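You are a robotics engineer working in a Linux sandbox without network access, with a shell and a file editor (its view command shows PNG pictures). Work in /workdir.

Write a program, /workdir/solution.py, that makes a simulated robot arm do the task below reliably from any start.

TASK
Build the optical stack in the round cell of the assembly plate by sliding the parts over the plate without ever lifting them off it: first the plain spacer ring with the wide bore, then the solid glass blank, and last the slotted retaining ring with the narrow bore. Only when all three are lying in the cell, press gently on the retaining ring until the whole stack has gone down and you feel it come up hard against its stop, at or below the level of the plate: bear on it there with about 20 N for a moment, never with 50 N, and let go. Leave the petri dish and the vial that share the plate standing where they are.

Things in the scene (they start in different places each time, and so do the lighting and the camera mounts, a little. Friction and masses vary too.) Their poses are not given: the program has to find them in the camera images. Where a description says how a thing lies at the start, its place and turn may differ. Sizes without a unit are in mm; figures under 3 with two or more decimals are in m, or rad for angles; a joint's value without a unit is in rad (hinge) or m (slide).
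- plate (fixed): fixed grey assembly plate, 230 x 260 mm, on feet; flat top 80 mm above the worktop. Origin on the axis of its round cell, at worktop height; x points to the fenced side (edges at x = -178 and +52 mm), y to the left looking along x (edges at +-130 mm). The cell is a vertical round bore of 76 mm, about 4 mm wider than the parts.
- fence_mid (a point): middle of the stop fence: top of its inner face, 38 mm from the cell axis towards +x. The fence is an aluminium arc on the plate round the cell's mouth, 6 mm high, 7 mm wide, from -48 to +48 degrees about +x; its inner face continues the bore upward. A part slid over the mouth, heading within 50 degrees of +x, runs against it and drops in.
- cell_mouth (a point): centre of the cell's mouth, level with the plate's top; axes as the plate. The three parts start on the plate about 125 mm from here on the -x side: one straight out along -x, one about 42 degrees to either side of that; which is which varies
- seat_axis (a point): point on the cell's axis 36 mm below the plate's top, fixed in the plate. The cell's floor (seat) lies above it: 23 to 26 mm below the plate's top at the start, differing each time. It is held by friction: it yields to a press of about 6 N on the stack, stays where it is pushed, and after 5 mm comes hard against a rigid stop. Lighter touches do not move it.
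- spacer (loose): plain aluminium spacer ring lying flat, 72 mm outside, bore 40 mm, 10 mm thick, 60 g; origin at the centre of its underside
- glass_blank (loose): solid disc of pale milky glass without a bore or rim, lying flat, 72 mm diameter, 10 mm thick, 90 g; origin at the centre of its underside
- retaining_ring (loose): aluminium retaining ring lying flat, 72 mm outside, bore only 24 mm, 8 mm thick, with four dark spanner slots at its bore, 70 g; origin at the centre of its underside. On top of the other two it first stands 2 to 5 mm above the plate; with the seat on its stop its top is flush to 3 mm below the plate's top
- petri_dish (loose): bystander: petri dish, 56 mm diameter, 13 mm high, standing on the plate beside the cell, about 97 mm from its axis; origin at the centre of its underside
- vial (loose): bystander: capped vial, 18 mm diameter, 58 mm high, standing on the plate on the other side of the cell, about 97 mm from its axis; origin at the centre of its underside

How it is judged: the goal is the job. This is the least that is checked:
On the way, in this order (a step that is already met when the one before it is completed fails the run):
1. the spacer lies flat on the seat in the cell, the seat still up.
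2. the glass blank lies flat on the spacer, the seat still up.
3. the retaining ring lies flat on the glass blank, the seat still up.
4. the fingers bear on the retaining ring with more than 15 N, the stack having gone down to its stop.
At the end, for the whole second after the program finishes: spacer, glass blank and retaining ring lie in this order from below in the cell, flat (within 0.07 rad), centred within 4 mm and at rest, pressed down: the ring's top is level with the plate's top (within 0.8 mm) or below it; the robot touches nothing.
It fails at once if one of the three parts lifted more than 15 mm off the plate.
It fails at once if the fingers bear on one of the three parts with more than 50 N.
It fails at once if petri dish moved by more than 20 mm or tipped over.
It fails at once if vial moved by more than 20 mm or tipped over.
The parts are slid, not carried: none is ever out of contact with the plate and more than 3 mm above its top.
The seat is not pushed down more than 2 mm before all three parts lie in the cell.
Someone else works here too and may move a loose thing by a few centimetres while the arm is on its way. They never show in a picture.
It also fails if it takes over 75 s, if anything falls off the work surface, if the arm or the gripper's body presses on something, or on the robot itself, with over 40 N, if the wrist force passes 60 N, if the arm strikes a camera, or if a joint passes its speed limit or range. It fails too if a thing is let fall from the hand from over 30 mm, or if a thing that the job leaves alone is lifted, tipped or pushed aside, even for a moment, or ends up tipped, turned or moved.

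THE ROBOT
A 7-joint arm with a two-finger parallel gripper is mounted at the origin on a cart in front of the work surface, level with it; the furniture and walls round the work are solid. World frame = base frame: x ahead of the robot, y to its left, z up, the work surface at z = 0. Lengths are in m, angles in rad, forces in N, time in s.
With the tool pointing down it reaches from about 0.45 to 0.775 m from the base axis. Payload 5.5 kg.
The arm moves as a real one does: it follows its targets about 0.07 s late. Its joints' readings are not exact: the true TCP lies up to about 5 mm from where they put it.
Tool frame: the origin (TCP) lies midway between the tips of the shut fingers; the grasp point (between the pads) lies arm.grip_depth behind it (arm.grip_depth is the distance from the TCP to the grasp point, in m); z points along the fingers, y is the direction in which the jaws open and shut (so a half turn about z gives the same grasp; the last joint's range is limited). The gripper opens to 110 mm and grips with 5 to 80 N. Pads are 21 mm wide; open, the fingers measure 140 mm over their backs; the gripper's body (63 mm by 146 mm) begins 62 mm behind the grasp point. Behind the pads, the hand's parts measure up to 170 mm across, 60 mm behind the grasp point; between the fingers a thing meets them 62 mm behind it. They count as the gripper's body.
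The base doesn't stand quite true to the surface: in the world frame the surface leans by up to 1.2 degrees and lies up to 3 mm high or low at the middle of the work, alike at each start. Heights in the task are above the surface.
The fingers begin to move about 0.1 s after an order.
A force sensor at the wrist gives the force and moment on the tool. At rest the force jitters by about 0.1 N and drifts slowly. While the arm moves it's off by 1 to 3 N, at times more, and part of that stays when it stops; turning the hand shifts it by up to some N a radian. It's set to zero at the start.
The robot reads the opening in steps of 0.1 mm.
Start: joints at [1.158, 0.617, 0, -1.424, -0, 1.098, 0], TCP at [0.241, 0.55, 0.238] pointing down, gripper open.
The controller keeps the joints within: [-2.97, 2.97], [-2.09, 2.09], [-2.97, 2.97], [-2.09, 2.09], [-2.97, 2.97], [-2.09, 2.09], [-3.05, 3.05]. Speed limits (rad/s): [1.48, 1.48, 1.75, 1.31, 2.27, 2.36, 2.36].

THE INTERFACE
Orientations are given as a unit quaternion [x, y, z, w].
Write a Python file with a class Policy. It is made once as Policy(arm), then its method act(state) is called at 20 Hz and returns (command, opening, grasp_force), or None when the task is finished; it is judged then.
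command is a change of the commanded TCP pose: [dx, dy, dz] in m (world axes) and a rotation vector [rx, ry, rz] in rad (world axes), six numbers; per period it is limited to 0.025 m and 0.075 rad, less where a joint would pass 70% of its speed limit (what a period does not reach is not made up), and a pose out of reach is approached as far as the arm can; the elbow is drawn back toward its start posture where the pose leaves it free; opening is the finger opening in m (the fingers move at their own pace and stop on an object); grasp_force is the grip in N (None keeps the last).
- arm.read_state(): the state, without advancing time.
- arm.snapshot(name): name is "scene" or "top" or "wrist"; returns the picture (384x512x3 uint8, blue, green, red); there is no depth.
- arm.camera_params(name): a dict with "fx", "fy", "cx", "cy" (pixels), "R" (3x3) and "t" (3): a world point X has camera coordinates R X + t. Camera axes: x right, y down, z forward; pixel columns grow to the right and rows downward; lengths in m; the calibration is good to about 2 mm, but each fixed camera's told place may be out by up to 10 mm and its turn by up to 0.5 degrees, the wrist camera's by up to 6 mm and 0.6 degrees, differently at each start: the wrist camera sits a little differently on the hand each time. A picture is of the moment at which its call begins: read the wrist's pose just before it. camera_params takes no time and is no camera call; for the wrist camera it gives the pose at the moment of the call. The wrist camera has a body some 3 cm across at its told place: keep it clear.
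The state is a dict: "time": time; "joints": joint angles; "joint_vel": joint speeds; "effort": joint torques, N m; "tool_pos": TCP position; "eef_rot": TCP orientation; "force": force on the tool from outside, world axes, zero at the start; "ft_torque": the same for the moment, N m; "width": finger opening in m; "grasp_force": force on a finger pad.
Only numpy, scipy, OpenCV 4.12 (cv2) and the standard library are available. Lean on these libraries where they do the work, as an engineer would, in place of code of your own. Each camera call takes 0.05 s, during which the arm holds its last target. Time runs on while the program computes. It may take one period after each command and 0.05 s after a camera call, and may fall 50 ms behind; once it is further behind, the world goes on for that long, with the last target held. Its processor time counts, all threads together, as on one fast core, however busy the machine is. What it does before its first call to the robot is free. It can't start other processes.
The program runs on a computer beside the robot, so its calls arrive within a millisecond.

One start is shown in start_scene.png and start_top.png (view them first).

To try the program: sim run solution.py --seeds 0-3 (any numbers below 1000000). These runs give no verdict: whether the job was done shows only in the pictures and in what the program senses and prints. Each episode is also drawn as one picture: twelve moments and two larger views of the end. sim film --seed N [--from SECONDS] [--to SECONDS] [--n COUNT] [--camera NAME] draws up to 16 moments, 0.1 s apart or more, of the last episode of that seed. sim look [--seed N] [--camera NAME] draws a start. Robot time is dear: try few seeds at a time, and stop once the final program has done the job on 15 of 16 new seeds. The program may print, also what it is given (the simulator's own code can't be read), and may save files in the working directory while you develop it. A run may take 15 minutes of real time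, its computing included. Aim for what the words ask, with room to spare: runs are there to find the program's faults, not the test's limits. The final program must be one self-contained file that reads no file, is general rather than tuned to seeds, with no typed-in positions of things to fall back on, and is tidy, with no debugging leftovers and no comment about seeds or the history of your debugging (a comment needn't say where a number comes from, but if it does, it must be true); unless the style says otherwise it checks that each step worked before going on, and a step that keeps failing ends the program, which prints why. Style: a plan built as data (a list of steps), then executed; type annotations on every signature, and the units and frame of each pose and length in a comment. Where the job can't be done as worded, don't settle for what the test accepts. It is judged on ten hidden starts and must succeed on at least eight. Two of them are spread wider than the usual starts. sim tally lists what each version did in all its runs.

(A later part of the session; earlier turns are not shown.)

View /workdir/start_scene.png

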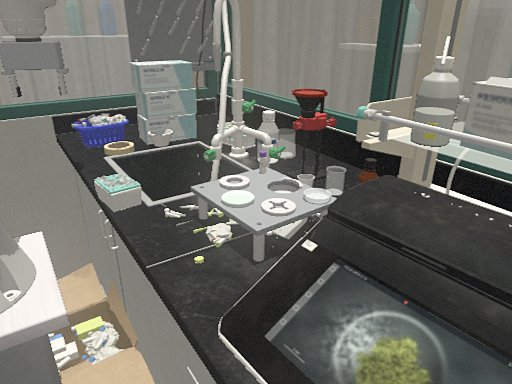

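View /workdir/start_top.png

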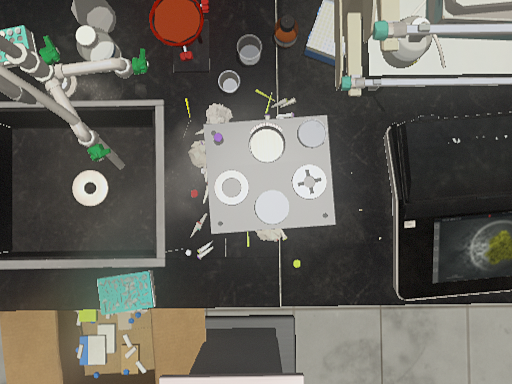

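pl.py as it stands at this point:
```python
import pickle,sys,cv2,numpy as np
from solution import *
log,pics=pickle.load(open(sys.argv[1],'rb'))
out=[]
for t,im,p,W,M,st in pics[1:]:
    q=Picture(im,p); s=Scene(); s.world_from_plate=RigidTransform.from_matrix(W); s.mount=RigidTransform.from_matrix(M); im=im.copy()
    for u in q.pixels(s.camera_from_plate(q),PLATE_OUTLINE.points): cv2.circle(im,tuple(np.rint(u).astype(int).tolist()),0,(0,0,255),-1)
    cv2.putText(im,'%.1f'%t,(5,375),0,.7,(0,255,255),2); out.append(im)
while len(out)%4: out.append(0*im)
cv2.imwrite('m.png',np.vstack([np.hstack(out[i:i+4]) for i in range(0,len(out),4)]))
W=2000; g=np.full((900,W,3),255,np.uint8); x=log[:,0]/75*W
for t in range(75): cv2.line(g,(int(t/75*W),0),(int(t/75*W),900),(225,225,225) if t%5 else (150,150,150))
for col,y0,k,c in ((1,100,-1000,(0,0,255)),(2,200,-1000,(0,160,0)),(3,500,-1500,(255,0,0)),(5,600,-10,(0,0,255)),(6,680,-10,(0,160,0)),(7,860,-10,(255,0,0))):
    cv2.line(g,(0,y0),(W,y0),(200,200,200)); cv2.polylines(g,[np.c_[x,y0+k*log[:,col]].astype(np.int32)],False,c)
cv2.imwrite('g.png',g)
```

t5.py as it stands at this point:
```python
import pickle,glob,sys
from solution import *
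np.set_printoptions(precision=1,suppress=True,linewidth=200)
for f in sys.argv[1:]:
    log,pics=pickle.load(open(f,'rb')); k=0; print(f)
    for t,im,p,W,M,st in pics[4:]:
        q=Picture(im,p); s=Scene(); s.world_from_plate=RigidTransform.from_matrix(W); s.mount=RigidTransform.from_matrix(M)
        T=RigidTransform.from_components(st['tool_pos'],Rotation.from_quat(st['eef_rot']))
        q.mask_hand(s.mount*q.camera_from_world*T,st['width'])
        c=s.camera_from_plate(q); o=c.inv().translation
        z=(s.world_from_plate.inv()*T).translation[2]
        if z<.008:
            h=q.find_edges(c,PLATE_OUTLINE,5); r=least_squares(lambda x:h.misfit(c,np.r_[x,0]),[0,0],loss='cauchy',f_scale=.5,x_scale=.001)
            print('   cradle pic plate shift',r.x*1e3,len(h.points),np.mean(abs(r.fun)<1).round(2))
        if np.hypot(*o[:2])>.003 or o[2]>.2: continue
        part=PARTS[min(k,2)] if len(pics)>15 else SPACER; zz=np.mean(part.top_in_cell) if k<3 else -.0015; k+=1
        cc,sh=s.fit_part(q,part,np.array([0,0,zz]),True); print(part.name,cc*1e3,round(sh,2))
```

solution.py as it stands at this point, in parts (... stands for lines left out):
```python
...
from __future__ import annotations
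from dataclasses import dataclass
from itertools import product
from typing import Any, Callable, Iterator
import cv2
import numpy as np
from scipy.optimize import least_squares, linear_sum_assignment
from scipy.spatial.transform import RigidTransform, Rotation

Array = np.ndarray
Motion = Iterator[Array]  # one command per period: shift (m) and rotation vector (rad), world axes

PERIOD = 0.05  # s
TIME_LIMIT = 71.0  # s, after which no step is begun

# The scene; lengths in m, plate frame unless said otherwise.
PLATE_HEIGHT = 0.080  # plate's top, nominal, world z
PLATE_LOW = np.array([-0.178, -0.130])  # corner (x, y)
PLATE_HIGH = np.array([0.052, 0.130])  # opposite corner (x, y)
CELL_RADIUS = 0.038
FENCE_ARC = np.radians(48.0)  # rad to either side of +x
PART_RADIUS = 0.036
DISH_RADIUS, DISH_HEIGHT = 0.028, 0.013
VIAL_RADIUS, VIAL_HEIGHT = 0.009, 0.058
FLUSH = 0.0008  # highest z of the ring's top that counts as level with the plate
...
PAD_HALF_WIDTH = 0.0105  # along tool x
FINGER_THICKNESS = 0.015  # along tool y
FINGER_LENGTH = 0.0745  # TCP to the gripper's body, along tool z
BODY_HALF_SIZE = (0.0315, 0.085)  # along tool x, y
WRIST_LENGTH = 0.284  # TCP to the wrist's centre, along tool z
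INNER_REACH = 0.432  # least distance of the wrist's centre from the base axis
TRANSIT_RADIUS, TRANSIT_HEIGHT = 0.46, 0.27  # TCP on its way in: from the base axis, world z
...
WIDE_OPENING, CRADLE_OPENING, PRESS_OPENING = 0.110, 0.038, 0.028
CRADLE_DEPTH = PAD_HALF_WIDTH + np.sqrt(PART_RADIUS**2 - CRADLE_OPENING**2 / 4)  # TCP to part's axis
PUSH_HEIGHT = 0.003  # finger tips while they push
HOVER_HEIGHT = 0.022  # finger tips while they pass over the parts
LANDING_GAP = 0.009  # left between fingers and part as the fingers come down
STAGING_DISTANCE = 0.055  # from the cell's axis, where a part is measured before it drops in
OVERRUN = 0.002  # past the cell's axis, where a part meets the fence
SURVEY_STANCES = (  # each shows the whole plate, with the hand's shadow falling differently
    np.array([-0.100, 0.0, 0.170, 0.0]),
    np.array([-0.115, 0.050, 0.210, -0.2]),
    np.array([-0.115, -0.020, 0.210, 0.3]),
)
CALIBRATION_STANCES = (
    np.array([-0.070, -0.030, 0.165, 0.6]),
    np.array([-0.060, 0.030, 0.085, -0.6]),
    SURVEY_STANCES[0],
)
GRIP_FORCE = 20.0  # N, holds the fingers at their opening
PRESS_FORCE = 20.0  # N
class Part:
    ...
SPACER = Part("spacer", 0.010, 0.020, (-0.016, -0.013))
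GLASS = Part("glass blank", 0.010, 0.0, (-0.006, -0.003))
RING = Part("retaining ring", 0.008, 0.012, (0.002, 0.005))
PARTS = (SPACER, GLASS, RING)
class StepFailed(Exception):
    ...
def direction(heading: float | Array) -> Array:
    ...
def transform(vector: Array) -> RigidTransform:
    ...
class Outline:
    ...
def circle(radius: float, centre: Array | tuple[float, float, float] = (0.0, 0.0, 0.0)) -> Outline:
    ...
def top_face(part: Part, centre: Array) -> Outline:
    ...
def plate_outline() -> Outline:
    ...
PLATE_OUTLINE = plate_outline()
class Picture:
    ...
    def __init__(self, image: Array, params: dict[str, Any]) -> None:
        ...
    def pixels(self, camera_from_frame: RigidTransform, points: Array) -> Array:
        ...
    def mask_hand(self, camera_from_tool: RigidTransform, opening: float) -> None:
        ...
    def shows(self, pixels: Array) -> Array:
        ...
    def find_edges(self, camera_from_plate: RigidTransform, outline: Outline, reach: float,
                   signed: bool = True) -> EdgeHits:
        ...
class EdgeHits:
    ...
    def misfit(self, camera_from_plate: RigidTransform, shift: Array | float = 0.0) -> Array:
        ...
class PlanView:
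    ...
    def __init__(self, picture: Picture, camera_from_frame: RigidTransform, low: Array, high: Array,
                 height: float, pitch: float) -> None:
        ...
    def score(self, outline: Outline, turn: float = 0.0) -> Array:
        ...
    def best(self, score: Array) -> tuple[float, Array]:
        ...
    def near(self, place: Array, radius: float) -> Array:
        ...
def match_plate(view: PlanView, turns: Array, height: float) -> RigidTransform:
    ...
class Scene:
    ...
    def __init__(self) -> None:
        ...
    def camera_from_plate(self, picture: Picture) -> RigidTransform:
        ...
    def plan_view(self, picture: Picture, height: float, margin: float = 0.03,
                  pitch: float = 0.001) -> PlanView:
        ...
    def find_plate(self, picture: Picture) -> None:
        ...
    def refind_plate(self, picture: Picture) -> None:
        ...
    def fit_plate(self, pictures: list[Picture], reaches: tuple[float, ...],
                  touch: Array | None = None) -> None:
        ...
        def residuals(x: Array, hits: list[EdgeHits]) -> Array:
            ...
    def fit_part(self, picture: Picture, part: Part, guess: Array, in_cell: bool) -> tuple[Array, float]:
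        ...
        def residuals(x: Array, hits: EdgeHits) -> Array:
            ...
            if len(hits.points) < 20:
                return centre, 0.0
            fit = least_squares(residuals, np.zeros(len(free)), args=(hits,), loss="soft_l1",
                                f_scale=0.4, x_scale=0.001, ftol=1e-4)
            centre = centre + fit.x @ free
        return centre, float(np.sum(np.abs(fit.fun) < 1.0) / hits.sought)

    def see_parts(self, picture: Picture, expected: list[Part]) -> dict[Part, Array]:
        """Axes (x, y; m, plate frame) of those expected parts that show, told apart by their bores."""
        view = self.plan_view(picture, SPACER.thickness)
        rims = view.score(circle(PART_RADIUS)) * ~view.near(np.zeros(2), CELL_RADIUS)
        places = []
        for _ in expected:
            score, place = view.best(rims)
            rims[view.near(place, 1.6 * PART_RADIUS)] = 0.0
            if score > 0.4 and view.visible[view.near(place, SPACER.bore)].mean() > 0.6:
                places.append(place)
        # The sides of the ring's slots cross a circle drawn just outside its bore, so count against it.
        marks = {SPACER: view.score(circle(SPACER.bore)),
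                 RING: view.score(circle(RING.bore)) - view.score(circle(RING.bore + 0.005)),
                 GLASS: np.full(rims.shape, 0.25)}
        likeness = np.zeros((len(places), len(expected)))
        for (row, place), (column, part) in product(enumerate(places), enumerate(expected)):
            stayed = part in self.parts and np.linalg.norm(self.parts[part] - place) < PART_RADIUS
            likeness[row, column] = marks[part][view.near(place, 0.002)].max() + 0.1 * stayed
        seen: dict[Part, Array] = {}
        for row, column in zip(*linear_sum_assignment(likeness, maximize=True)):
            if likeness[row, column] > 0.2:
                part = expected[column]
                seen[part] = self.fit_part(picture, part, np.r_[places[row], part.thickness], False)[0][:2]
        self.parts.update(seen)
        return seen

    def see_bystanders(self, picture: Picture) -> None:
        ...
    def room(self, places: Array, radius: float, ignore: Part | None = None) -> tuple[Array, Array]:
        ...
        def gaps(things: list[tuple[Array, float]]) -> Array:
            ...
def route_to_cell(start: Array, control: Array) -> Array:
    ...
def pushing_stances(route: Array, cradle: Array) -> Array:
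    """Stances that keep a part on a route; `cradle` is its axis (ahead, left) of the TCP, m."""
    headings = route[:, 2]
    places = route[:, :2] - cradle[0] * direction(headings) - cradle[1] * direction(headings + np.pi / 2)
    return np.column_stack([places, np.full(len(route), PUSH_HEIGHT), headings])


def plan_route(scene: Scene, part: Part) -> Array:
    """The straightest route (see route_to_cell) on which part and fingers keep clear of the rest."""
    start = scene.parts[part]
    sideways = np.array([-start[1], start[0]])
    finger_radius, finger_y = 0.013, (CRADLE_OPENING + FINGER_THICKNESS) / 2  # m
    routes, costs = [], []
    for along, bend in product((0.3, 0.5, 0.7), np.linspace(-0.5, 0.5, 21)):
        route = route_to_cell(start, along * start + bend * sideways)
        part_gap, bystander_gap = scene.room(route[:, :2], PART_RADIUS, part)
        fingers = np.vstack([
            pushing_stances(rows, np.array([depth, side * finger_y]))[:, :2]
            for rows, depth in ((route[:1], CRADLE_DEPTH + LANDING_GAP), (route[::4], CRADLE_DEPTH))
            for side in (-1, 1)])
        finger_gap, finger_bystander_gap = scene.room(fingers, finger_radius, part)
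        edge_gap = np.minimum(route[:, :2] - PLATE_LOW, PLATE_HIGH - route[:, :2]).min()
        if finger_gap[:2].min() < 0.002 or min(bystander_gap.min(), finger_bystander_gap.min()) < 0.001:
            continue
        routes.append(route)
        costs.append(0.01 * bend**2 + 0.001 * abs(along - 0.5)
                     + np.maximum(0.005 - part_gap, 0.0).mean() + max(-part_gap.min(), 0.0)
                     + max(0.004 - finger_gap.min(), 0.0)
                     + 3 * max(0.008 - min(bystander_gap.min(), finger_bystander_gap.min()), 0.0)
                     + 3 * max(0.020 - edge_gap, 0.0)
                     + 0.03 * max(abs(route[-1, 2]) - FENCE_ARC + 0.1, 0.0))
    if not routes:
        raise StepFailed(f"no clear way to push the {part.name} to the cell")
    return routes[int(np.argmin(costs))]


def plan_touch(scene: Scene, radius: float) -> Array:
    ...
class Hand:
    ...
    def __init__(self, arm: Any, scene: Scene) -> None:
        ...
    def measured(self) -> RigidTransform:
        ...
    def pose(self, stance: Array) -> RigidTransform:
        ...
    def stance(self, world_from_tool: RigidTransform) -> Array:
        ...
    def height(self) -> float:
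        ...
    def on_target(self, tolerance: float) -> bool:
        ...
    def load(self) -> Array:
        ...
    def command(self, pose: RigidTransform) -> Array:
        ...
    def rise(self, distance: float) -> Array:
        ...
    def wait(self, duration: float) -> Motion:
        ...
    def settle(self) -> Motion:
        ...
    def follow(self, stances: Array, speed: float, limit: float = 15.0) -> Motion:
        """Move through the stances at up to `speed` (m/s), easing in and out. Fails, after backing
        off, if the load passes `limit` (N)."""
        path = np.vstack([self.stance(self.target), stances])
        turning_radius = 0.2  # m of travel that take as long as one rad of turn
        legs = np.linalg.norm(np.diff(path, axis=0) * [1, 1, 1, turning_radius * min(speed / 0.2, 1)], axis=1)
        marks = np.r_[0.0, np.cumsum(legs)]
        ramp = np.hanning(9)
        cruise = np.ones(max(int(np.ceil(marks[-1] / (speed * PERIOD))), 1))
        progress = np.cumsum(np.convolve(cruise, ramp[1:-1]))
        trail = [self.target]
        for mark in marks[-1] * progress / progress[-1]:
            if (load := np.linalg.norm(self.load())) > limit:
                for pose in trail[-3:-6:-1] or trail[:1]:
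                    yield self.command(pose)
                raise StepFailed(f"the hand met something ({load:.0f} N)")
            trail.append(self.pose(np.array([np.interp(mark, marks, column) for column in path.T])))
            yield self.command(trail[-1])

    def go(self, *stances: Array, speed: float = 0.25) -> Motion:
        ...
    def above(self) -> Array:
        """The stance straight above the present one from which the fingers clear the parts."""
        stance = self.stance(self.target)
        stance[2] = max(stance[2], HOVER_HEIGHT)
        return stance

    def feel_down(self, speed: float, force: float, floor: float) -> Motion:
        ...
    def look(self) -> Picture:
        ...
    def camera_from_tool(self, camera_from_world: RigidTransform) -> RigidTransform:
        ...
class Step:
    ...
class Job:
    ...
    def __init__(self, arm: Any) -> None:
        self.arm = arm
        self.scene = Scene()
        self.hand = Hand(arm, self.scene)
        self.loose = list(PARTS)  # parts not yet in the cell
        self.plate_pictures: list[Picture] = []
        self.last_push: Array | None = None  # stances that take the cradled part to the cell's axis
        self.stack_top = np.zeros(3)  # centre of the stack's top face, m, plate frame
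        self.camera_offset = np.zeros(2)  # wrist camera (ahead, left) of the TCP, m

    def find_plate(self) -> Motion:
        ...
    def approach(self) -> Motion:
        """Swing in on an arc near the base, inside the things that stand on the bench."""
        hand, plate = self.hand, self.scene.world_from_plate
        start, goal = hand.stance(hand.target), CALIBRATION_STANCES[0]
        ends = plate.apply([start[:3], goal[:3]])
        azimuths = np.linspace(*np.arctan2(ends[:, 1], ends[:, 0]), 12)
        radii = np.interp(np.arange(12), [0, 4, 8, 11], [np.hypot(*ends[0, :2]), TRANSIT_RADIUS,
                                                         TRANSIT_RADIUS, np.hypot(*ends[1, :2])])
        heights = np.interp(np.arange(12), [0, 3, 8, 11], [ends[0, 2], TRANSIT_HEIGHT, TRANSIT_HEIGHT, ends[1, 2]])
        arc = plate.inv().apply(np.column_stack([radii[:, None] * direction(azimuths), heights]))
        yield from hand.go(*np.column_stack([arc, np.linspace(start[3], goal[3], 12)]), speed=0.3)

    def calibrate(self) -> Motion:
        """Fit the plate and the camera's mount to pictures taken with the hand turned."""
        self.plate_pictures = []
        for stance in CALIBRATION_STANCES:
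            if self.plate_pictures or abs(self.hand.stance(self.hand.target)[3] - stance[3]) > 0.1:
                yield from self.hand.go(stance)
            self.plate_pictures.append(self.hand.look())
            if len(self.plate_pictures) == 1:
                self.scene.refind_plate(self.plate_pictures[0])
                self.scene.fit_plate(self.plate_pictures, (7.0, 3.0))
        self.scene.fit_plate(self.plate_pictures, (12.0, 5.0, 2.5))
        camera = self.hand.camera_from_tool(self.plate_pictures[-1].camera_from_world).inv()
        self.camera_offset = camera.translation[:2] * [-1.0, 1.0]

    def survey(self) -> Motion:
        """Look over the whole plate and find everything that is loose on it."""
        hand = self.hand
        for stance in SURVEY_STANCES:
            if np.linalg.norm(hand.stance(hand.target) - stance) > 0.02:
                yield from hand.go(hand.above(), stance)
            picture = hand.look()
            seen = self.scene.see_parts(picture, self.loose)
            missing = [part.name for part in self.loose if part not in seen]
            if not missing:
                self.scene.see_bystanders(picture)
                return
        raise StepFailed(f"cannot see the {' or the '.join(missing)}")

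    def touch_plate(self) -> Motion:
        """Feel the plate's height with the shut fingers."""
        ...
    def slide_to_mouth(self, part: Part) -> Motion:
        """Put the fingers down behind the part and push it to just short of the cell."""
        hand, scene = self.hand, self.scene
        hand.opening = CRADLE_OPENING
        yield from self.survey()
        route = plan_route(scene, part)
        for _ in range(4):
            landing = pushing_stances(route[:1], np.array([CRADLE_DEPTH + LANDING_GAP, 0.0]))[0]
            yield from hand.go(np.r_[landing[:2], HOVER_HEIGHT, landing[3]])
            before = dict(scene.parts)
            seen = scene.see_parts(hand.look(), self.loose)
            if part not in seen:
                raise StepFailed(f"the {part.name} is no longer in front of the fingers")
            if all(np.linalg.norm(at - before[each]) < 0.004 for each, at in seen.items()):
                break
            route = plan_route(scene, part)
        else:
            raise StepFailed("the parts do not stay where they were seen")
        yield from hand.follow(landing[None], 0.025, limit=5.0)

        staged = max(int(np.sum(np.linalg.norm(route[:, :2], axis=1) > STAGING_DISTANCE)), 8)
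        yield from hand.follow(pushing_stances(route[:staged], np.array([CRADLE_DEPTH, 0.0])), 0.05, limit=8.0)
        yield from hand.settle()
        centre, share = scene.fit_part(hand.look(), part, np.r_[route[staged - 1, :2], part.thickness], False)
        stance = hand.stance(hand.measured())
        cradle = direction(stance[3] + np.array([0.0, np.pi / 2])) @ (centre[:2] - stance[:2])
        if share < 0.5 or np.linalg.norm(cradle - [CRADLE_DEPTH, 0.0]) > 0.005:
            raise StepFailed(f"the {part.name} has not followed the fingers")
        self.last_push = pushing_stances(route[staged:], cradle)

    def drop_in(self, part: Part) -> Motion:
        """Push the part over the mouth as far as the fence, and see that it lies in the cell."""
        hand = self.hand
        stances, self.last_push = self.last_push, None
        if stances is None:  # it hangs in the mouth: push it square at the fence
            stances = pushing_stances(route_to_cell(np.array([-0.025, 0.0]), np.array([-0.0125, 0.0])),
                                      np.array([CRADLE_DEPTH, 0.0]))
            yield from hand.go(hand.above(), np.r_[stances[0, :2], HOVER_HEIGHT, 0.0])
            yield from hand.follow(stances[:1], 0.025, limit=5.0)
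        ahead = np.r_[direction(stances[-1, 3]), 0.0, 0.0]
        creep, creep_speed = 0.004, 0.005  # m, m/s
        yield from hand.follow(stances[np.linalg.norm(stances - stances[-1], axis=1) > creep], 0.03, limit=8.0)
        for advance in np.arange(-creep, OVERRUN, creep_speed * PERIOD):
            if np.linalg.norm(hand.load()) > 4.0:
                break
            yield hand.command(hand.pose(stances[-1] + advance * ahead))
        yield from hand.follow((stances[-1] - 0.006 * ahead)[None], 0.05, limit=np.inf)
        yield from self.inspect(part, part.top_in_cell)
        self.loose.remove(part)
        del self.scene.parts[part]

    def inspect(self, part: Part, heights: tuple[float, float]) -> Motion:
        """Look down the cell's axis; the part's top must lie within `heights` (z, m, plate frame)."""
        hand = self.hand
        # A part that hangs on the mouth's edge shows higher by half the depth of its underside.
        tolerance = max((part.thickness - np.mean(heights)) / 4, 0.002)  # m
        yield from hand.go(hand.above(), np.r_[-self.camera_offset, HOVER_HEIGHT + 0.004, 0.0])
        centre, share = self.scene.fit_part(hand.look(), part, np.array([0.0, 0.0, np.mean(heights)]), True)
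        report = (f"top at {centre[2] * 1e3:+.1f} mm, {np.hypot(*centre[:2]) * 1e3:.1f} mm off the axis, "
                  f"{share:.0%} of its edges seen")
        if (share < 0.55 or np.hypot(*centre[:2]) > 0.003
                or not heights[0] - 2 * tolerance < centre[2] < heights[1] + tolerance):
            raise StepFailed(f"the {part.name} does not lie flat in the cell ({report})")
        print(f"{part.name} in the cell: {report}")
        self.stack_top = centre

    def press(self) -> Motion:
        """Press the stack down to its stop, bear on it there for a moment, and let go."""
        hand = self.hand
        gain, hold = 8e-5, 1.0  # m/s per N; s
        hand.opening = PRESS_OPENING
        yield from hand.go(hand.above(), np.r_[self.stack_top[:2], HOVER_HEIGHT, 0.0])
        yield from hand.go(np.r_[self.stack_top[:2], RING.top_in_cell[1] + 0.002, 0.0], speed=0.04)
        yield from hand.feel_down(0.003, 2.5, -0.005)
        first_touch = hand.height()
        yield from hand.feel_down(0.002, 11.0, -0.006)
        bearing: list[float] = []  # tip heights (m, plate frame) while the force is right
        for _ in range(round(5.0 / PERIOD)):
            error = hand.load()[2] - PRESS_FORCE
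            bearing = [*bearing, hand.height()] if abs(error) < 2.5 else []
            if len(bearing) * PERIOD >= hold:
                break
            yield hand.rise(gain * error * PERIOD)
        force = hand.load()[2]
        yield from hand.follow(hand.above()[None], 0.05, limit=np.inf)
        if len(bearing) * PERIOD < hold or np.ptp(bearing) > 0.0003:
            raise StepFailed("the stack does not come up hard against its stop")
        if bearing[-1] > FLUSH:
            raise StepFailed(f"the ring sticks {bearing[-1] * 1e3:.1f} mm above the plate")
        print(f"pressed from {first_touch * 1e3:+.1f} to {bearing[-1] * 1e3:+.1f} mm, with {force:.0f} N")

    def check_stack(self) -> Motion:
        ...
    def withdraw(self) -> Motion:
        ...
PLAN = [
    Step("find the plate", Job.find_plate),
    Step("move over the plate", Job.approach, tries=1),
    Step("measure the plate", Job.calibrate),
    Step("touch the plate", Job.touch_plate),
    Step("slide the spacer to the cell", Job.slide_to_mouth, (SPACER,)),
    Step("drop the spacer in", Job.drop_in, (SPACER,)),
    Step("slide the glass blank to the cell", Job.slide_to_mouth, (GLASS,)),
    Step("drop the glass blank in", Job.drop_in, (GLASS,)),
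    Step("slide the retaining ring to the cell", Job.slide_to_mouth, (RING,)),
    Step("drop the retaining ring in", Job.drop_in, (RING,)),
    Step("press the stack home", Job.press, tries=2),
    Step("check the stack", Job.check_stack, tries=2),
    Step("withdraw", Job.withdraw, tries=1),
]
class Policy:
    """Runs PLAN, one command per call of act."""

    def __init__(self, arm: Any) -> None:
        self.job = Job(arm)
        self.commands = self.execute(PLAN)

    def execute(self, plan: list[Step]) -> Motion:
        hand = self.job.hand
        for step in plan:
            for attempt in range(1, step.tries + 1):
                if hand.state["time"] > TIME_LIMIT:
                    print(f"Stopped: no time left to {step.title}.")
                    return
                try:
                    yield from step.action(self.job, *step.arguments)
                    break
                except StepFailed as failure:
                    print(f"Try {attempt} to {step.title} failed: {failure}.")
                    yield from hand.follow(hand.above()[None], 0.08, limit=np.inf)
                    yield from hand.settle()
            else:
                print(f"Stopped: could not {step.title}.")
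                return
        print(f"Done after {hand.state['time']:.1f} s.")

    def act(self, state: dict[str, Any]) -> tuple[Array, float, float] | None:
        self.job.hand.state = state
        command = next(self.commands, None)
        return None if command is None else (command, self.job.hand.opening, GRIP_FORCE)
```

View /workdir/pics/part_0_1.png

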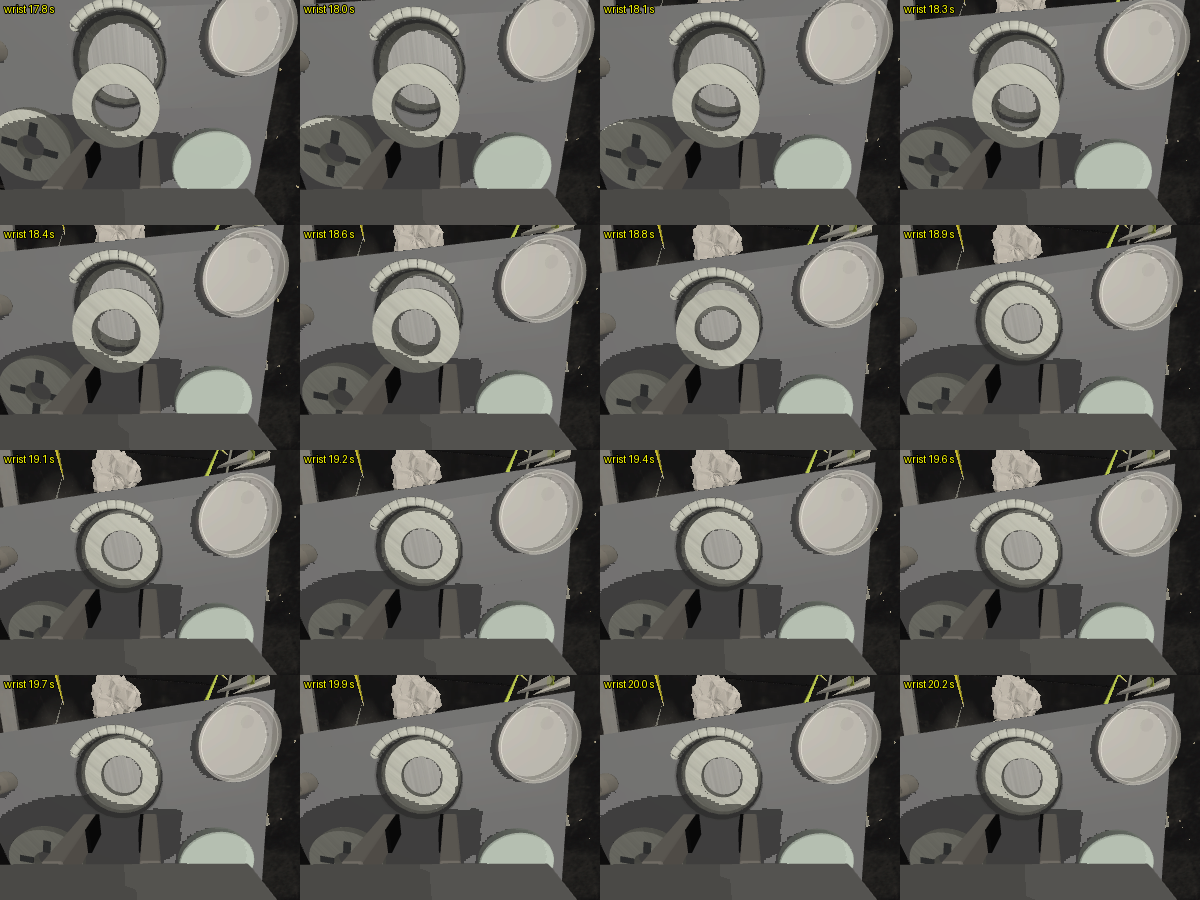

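```bash
cd /workdir; python3 - <<'E'
s=open('solution.py').read()
def rep(a,b):
    global s
    assert s.count(a)==1,a
    s=s.replace(a,b)
rep('''    def see_parts(''','''    def find_bore(self, picture: Picture, part: Part, height: float) -> Array:
        """Axis (x, y; m, plate frame) of the bore of a part at the cell with its top at z = `height`."""
        corner = np.full(2, CELL_RADIUS)
        view = PlanView(picture, self.camera_from_plate(picture), -corner, corner, height, 0.0005)
        return view.best(view.score(circle(part.bore)))[1]

    def see_parts(''')
a=s.index("        stances, self.last_push = self.last_push, None"); b=s.index("        creep, creep_speed")
s=s[:a]+'''        stances = self.last_push
        ahead = np.r_[direction(stances[-1, 3]), 0.0, 0.0]
        if hand.height() > HOVER_HEIGHT / 2:  # a further try: come down behind the part again
            yield from hand.go(hand.above(), hovering(stances[0] - 0.003 * ahead))
            yield from hand.follow(stances[:1] - 0.003 * ahead, 0.025, limit=5.0)
'''+s[b:]
rep("self.last_push: Array | None = None  #","self.last_push = np.zeros((0, 4))  #")
rep("hand.go(np.r_[landing[:2], HOVER_HEIGHT, landing[3]])","hand.go(hovering(landing))")
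rep('''        stance = self.stance(self.target)
        stance[2] = max(stance[2], HOVER_HEIGHT)
        return stance
''','''        return hovering(self.stance(self.target))
''')
rep('''def plan_route(''','''def hovering(stance: Array) -> Array:
    """The stance, raised if need be so that the fingers clear the parts."""
    return np.r_[stance[:2], max(stance[2], HOVER_HEIGHT), stance[3]]


def plan_route(''')
a=s.index("        centre, share = self.scene.fit_part(hand.look(), part, np.array"); b=s.index("            raise StepFailed(f\"the {part.name} does not lie flat")
s=s[:a]+'''        picture = hand.look()
        centre, share = self.scene.fit_part(picture, part, np.array([0.0, 0.0, np.mean(heights)]), True)
        off_axis = np.hypot(*centre[:2])
        if part.bore:
            off_axis = max(off_axis, np.hypot(*self.scene.find_bore(picture, part, np.mean(heights))))
        report = (f"top at {centre[2] * 1e3:+.1f} mm, {off_axis * 1e3:.1f} mm off the axis, "
                  f"{share:.0%} of its edges seen")
        if (share < 0.55 or off_axis > 0.0035
                or not heights[0] - 2 * tolerance < centre[2] < heights[1] + tolerance):
'''+s[b:]
rep("TIME_LIMIT = 71.0","TIME_LIMIT = 70.0")
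open('solution.py','w').write(s)
E
sed -i 's/print(part.name,cc\*1e3,round(sh,2))/print(part.name,cc*1e3,round(sh,2),part.bore and s.find_bore(q,part,zz)*1e3)/' t5.py; python3 t5.py data/r_* | grep -v cradle
python3 - <<'E'
import pickle,numpy as np,cv2
d=pickle.load(open('/workdir/data/p0_0_924.pkl','rb'))
P=[np.array([[p['fx'],0,p['cx']],[0,p['fy'],p['cy']],[0,0,1]])@np.c_[p['R'],p['t']] for p in (d['top_p'],d['scene_p'])]
for n,a,b in (('green L',(183,297),(1453,300)),('green R',(266,115),(1587,294)),('hose tip',(233,325),(1472,345)),('instr back',(785,240),(1800,340)),('instr sticker',(818,440),(1655,478)),('rail',(688,153),(1762,210))):
    X=cv2.triangulatePoints(P[0],P[1],np.array(a,float)/2,(np.array(b,float)-[1024,0])/2); X=X/X[3]; e=P[1]@X; print(n,X[:3,0].round(3),(e[:2,0]/e[2]*2+[1024,0]).round())
E
```

```text
data/r_548_081.pkl
data/r_549_081.pkl
spacer [ -1.3  -0.1 -17.4] 0.99 [-1.  0.]
glass blank [ 0.1  0.4 -2.2] 0.8 0.0
retaining ring [-1.   0.1  1.7] 0.94 [-1.5  0. ]
retaining ring [-0.9  0.1 -3.3] 1.0 [-1.  0.]
data/r_651_003.pkl
spacer [ -1.6  -0.2 -17.7] 0.95 [-1.5  0. ]
glass blank [-0.3 -0.2 -7.5] 1.0 0.0
retaining ring [-1.2  0.3 -0.1] 1.0 [-1.  -0.5]
retaining ring [-0.8  0.4 -4.5] 1.0 [-1.  -0.5]
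data/r_658_151.pkl
spacer [ -0.7   0.2 -17.6] 0.93 [-0.5  0.5]
glass blank [-1.1 -0.8 -3.6] 0.91 0.0
retaining ring [-1.4 -0.2 -1. ] 0.43 [-6.   0.5]
retaining ring [-1.9  0.5  0.9] 1.0 [-2.5  1. ]
retaining ring [-1.2  0.1 -1.8] 0.9 [-1.   0.5]
data/r_660_096.pkl
spacer [ -0.4  -0.5 -15. ] 1.0 [-0.5 -0.5]
glass blank [-1.7 -0.5 -5.1] 1.0 0.0
retaining ring [ 0.5 -1.   3.3] 0.92 [1. 0.]
retaining ring [ 0.6 -0.8 -0.9] 0.98 [ 1. -2.]
data/r_664_122.pkl
spacer [ -0.2  -1.6 -14.9] 0.98 [ 0.  -1.5]
glass blank [ 0.8  1.5 -4.5] 0.88 0.0
retaining ring [ 0.6 -0.6  2.9] 1.0 [ 1.  -1.5]
retaining ring [ 0.9 -0.4 -1.8] 1.0 [1.  0.5]
green L [0.637 0.284 0.055] [1447.  300.]
green R [0.827 0.194 0.054] [1580.  295.]
hose tip [ 0.619  0.241 -0.002] [1451.  345.]
instr back [ 0.67  -0.323  0.177] [1780.  343.]
instr sticker [ 0.478 -0.361  0.12 ] [1638.  479.]
rail [ 0.734 -0.217  0.269] [1752.  211.]
```

```bash
cd /workdir; python3 - <<'E'
import pickle,numpy as np,cv2,glob
for f in sorted(glob.glob('/workdir/data/p0_*')):
    d=pickle.load(open(f,'rb'))
    P=[np.array([[p['fx'],0,p['cx']],[0,p['fy'],p['cy']],[0,0,1]])@np.c_[p['R'],p['t']] for p in (d['top_p'],d['scene_p'])]
    def blobs(im,x0,x1,y0,y1):
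        h=cv2.cvtColor(im,cv2.COLOR_BGR2HSV); m=((h[...,0]>75)&(h[...,0]<100)&(h[...,1]>60)&(h[...,2]>120)).astype(np.uint8); m[:y0]=0;m[y1:]=0;m[:,:x0]=0;m[:,x1:]=0
        n,l,s,c=cv2.connectedComponentsWithStats(m); return [c[i] for i in range(1,n) if s[i,4]>12]
    for a in blobs(d['top'],320,420,0,120):
        for b in blobs(d['scene'],340,400,85,135):
            X=cv2.triangulatePoints(P[0],P[1],a,b); X=X/X[3]; e=P[1]@X; print(f[-12:],a.round(),b.round(),X[:3,0].round(3),np.linalg.norm(e[:2,0]/e[2]-b).round(1))
E
sim film --seed 0 --from 3 --to 56 --n 16 --camera scene; python3 pl.py data/r_658_151.pkl
```

View /workdir/pics/film_18_0.png

```text
p0_0_924.pkl [380.  19.] [368. 105.] [ 0.808 -0.256  0.287] 39.2
p0_0_924.pkl [380.  19.] [352. 111.] [ 0.803 -0.252  0.283] 51.9
p0_0_924.pkl [343.  76.] [368. 105.] [ 0.735 -0.215  0.268] 4.3
p0_0_924.pkl [343.  76.] [352. 111.] [ 0.73 -0.21  0.26] 7.7
p0_1_921.pkl [398.  35.] [371.  97.] [ 0.814 -0.268  0.298] 45.3
p0_1_921.pkl [398.  35.] [354. 105.] [ 0.809 -0.264  0.293] 59.7
p0_1_921.pkl [359.  91.] [371.  97.] [ 0.742 -0.224  0.276] 0.7
p0_1_921.pkl [359.  91.] [354. 105.] [ 0.737 -0.219  0.266] 14.2
p0_2_922.pkl [377.  23.] [367. 102.] [ 0.822 -0.257  0.291] 48.6
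p0_2_922.pkl [377.  23.] [351. 107.] [ 0.816 -0.253  0.29 ] 61.3
p0_2_922.pkl [345.  80.] [367. 102.] [ 0.745 -0.22   0.271] 6.2
p0_2_922.pkl [345.  80.] [351. 107.] [ 0.74  -0.215  0.266] 18.2
p0_3_923.pkl [384.  28.] [367. 115.] [ 0.805 -0.263  0.293] 57.6
p0_3_923.pkl [350.  82.] [367. 115.] [ 0.733 -0.224  0.271] 14.3
p0_4_956.pkl [379.  29.] [366. 112.] [ 0.812 -0.261  0.294] 45.9
p0_4_956.pkl [379.  29.] [351. 120.] [ 0.809 -0.258  0.286] 58.7
p0_4_956.pkl [346.  86.] [366. 112.] [ 0.735 -0.223  0.274] 1.8
p0_4_956.pkl [346.  86.] [351. 120.] [ 0.732 -0.219  0.261] 13.7
p0_5_959.pkl [379.  28.] [362. 110.] [ 0.81  -0.254  0.299] 50.9
p0_5_959.pkl [347.  84.] [362. 110.] [ 0.734 -0.222  0.281] 8.5
p0_6_953.pkl [378.  39.] [368. 100.] [ 0.798 -0.261  0.294] 43.2
p0_6_953.pkl [378.  39.] [351. 103.] [ 0.792 -0.256  0.296] 55.9
p0_6_953.pkl [343.  95.] [368. 100.] [ 0.728 -0.22   0.276] 0.2
p0_6_953.pkl [343.  95.] [351. 103.] [ 0.723 -0.215  0.273] 12.3
p0_7_962.pkl [379.  22.] [359. 110.] [ 0.811 -0.267  0.295] 46.3
p0_7_962.pkl [379.  22.] [347. 120.] [ 0.81  -0.266  0.282] 56.8
p0_7_962.pkl [339.  78.] [359. 110.] [ 0.74  -0.223  0.271] 3.1
p0_7_962.pkl [339.  78.] [347. 120.] [ 0.738 -0.22   0.255] 12.8
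picture: /workdir/pics/part_1_0.png
```

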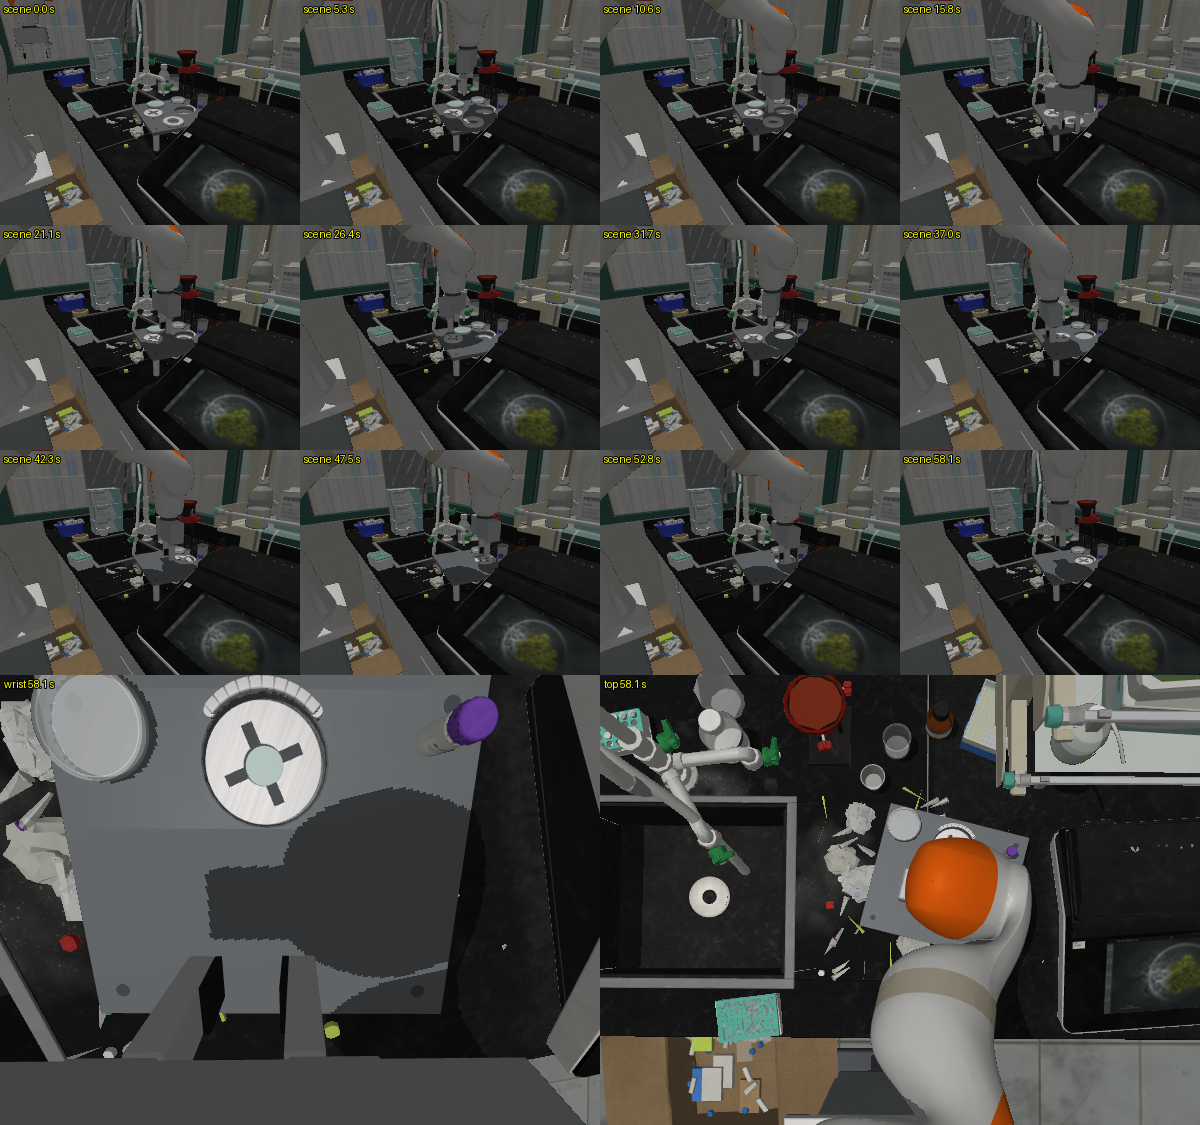

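```bash
cd /workdir; python3 - <<'E'
s=open('solution.py').read()
def rep(a,b):
    global s
    assert s.count(a)==1,a
    s=s.replace(a,b)
rep('''        yield from hand.go(hand.above(), np.r_[self.stack_top[:2], HOVER_HEIGHT, 0.0])
        yield from hand.go(np.r_[self.stack_top[:2], RING.top_in_cell[1] + 0.002, 0.0], speed=0.04)
''','''        # Turned to the left, the camera does not reach out to the things that stand beyond the plate.
        turned = np.r_[self.inspection_stance[:3], np.pi / 2]
        over_ring = np.r_[self.stack_top[:2], RING.top_in_cell[1] + 0.002, turned[3]]
        yield from hand.go(turned, hovering(over_ring))
        yield from hand.go(over_ring, speed=0.04)
''')
rep('''        yield from hand.follow(hand.above()[None], 0.05, limit=np.inf)
        if len''','''        yield from hand.follow(hand.above()[None], 0.05, limit=np.inf)
        yield from hand.go(turned)
        if len''')
rep("np.r_[-self.camera_offset, HOVER_HEIGHT + 0.004, 0.0]","self.inspection_stance")
rep("self.camera_offset = np.zeros(2)  # wrist camera (ahead, left) of the TCP, m","self.inspection_stance = np.zeros(4)  # puts the wrist camera on the cell's axis")
rep('''        self.camera_offset = camera.translation[:2] * [-1.0, 1.0]
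''','''        x, y, _ = camera.translation  # m, tool frame, whose x points back and whose y points left
        self.inspection_stance = np.array([x, -y, HOVER_HEIGHT + 0.004, 0.0])
''')
rep('''        legs = np.linalg.norm(np.diff(path, axis=0) * [1, 1, 1, turning_radius * min(speed / 0.2, 1)], axis=1)
''','''        legs = np.linalg.norm(np.diff(path, axis=0) * [1.0, 1.0, 1.0, speed / turn_rate], axis=1)
''')
rep("        turning_radius = 0.2  # m of travel that take as long as one rad of turn\n","        turn_rate = 1.1  # rad/s at most\n")
a=s.index("        azimuths = np.linspace"); b=s.index("    def calibrate")
s=s[:a]+'''        t, knots = np.linspace(0.0, 1.0, 13), np.linspace(0.0, 1.0, 4)
        azimuths = np.interp(t, [0.0, 1.0], np.arctan2(ends[:, 1], ends[:, 0]))
        radii = np.interp(t, knots, np.insert(np.hypot(*ends.T[:2]), 1, [TRANSIT_RADIUS] * 2))
        heights = np.interp(t, knots, np.insert(ends[:, 2], 1, [TRANSIT_HEIGHT] * 2))
        arc = plate.inv().apply(np.column_stack([radii[:, None] * direction(azimuths), heights]))
        yield from hand.go(*np.column_stack([arc, start[3] + t * (goal[3] - start[3])]), speed=0.3)

'''+s[b:]
rep('''        yield from hand.follow(pushing_stances(route[:staged], np.array([CRADLE_DEPTH, 0.0])), 0.05, limit=8.0)
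''','''        push = pushing_stances(route[:staged], np.array([CRADLE_DEPTH, 0.0]))
        yield from hand.follow(push, 0.05, limit=8.0)
''')
rep('''        centre, share = scene.fit_part(hand.look(), part, np.r_[route[staged - 1, :2], part.thickness], False)
''','''        expected = np.r_[route[staged - 1, :2], part.thickness]
        centre, share = scene.fit_part(hand.look(), part, expected, False)
''')
rep('''        yield from hand.follow(stances[np.linalg.norm(stances - stances[-1], axis=1) > creep], 0.03, limit=8.0)
''','''        to_go = np.linalg.norm(stances[:, :2] - stances[-1, :2], axis=1)
        yield from hand.follow(stances[to_go > creep], 0.03, limit=8.0)
''')
rep('''    def execute(self, plan: list[Step]) -> Motion:
''','''    def execute(self, plan: list[Step]) -> Motion:
        """Take the steps in turn; one that fails all its tries ends the run."""
''')
rep('''float] | None:
''','''float] | None:
        """Command (m and rad, world axes), opening (m) and grip (N); None when finished."""
''')
open('solution.py','w').write(s)
E
awk 'length>108{print FILENAME": "FNR": "length}' solution.py; cat solution.py tail.py > dev.py; sim run dev.py --seeds 5-8
```

```text
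seed 5: ran (56.06 s, 1.41 s of it while the program computed)
  peaks (forces smoothed over 0.04 s; joint_speed as a share of its limit): {'wrist_N': 12.75, 'joint_speed': 0.44}
  printed:
    6.3 plate [591.3 -53.7  81. ] [-0.1, -0.06, -6.1] mount [ 2.4 -4.4 -0.3] [-0.1 -0.2  0.6]
    6.3 gl[-97.9  80.9] sp[-105.4  -82.1] re[-134.1    7.1]
    11.8 gl[-97.9  80.9] sp[-105.5  -82.1] re[-134.2    7. ]
    11.8 plate [591.3 -53.8  81. ] [-0.08, -0.06, -6.18] mount [ 2.3 -4.5 -0.3] [-0.1 -0.1  0.6]
    11.8 sp[-105.5  -82.2] gl[-97.9  80.9] re[-134.2    6.9]
    13.7 sp[-105.8  -84.2] re[-134.4    5.3]
    17.0 cradle [41.2  0.5] head 38.0
    spacer in the cell: top at -14.1 mm, 1.8 mm off the axis, 100% of its edges seen
    23.1 gl[-97.9  81. ] re[-134.1    7. ]
    24.7 gl[-98.8  81.4] re[-134.7    7.8]
    Try 1 to slide the glass blank to the cell failed: the glass blank has not followed the fingers.
    30.1 gl[-42.7  36.1] re[-134.3    6.9]
    31.7 gl[-42.8  35.8] re[-134.2    7.4]
    33.6 cradle [40.1  0. ] head -40.0
    glass blank in the cell: top at -4.3 mm, 1.0 mm off the axis, 100% of its edges seen
    39.6 re[-134.3    6.8]
    40.8 re[-134.8    6.2]
    Try 1 to slide the retaining ring to the cell failed: the retaining ring has not followed the fingers.
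    46.0 re[-55.3   4. ]
    47.2 re[-55.4   3.2]
    Try 2 to slide the retaining ring to the cell failed: the retaining ring has not followed the fingers.
    50.9 re[-50.9   4.9]
    52.1 re[-51.1   3.9]
    Try 3 to slide the retaining ring to the cell failed: the retaining ring has not followed the fingers.
    Stopped: could not slide the retaining ring to the cell.
    /workdir/data/r_591_053.pkl by [array([ 12., -95.]), array([15., 95.])] q4 -2.03
seed 6: ran (58.19 s, 1.19 s of it while the program computed)
  peaks (forces smoothed over 0.04 s; joint_speed as a share of its limit): {'wrist_N': 20.11, 'joint_speed': 0.66}
  printed:
    6.5 plate [635.7 -83.8  87.1] [-0.06, -0.07, -3.63] mount [ 2.8 -1.  -0.1] [-0.4 -0.3  0.1]
    6.5 sp[-85.   84.7] gl[-98.7 -76. ] re[-125.2   -5. ]
    13.1 sp[-85.1  84.7] gl[-98.8 -76.1] re[-125.4   -5.1]
    13.1 plate [635.6 -83.8  81.1] [-0.04, -0.06, -3.61] mount [ 2.9  0.7 -5.8] [-0.3 -0.3  0.1]
    13.1 sp[-85.1  84.6] gl[-98.8 -76. ] re[-125.4   -5.2]
    15.1 sp[-85.6  85. ] re[-125.2   -4.6]
    18.2 cradle [41.   0.4] head -39.0
    spacer in the cell: top at -15.9 mm, 2.5 mm off the axis, 100% of its edges seen
    24.3 gl[-98.9 -76.1] re[-125.5   -5.2]
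    25.7 gl[-99.6 -77.6] re[-125.1   -8.6]
    29.0 cradle [40.3  0.2] head 46.0
    glass blank in the cell: top at -5.6 mm, 0.1 mm off the axis, 100% of its edges seen
    35.2 re[-125.3   -5. ]
    36.5 re[-126.3   -6. ]
    39.7 cradle [41.1  0.1] head 2.0
    retaining ring in the cell: top at +1.8 mm, 1.8 mm off the axis, 100% of its edges seen
    pressed from +3.5 to -1.5 mm, with 20 N
    retaining ring in the cell: top at -2.9 mm, 1.8 mm off the axis, 100% of its edges seen
    Done after 56.9 s.
    /workdir/data/r_635_083.pkl by [array([ 16., -98.]), array([12., 94.])] q4 -1.93
seed 7: ran (57.65 s, 1.15 s of it while the program computed)
  peaks (forces smoothed over 0.04 s; joint_speed as a share of its limit): {'wrist_N': 19.99, 'joint_speed': 0.61}
  printed:
    6.5 plate [ 591.3 -113.5   84.3] [-0.12, -0.27, -7.79] mount [-0.8 -1.1 -0.2] [-0.5 -0.1  0.1]
    6.5 gl[-123.3   -0.3] re[-95.3 -83.5] sp[-79.2  79.8]
    12.6 re[-95.3 -83.5] gl[-123.4   -0.3] sp[-79.2  79.8]
    12.6 plate [ 591.2 -113.5   81.6] [-0.11, -0.27, -7.82] mount [-0.9 -0.4 -2.8] [-0.5 -0.   0. ]
    12.6 re[-95.3 -83.6] gl[-123.3   -0.4] sp[-79.2  79.7]
    14.5 gl[-123.3    0.7] sp[-79.3  80.2]
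    17.5 cradle [41.1  1. ] head -39.0
    spacer in the cell: top at -16.4 mm, 1.3 mm off the axis, 100% of its edges seen
    23.6 re[-95.5 -83.5] gl[-123.4   -0.3]
    24.9 gl[-124.4   -1.1] re[-96.1 -84.1]
    28.0 cradle [40.4  0.3] head 0.0
    glass blank in the cell: top at -6.2 mm, 1.3 mm off the axis, 100% of its edges seen
    33.6 re[-95.4 -83.6]
    35.2 re[-96.6 -85.2]
    38.5 cradle [40.8  0.7] head 41.0
    retaining ring in the cell: top at +1.4 mm, 2.7 mm off the axis, 100% of its edges seen
    pressed from +3.2 to -2.0 mm, with 20 N
    retaining ring in the cell: top at -3.6 mm, 2.5 mm off the axis, 100% of its edges seen
    Done after 56.4 s.
    /workdir/data/r_591_113.pkl by [array([ 13., -96.]), array([19., 97.])] q4 -2.04
seed 8: ran (57.18 s, 1.23 s of it while the program computed)
  peaks (forces smoothed over 0.04 s; joint_speed as a share of its limit): {'wrist_N': 20.0, 'joint_speed': 0.59}
  printed:
    6.4 plate [567.4 -68.7  84.2] [-0.05, -0.1, 7.93] mount [-1.2  0.5  0.3] [-0.2  0.1  0.4]
    6.4 re[-96.1 -87.1] gl[-132.9   -0.1] sp[-62.2  62.4]
    12.4 re[-96.2 -87.1] sp[-62.3  62.3] gl[-133.    -0.2]
    12.4 plate [567.4 -68.8  81.4] [-0.03, -0.08, 7.91] mount [-1.3  1.3 -2.3] [-0.2  0.1  0.4]
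    12.4 re[-96.3 -87.1] sp[-62.3  62.3] gl[-133.    -0.2]
    14.3 gl[-133.1    0.5] sp[-62.6  62.4]
    16.9 cradle [41.3  0.9] head -39.0
    spacer in the cell: top at -15.6 mm, 2.7 mm off the axis, 97% of its edges seen
    22.9 re[-96.4 -87.1] gl[-133.1   -0.2]
    24.2 gl[-134.1   -1.3] re[-97.1 -88.2]
    27.6 cradle [40.4  0.3] head 0.0
    glass blank in the cell: top at -5.6 mm, 0.1 mm off the axis, 100% of its edges seen
    33.2 re[-96.3 -87.2]
    34.8 re[-97.4 -88.9]
    38.1 cradle [41.2  0.5] head 42.0
    retaining ring in the cell: top at +1.7 mm, 1.5 mm off the axis, 100% of its edges seen
    pressed from +3.1 to -1.9 mm, with 20 N
    retaining ring in the cell: top at -3.0 mm, 2.1 mm off the axis, 100% of its edges seen
    Done after 55.9 s.
    /workdir/data/r_567_068.pkl by [array([ 19., -98.]), array([14., 97.])] q4 -2.03
seed 5 drawn, picture: /workdir/pics/film_22_5.png
seed 6 drawn, picture: /workdir/pics/film_22_6.png
seed 7 drawn, picture: /workdir/pics/film_22_7.png
seed 8 drawn, picture: /workdir/pics/film_22_8.png
4 run
```

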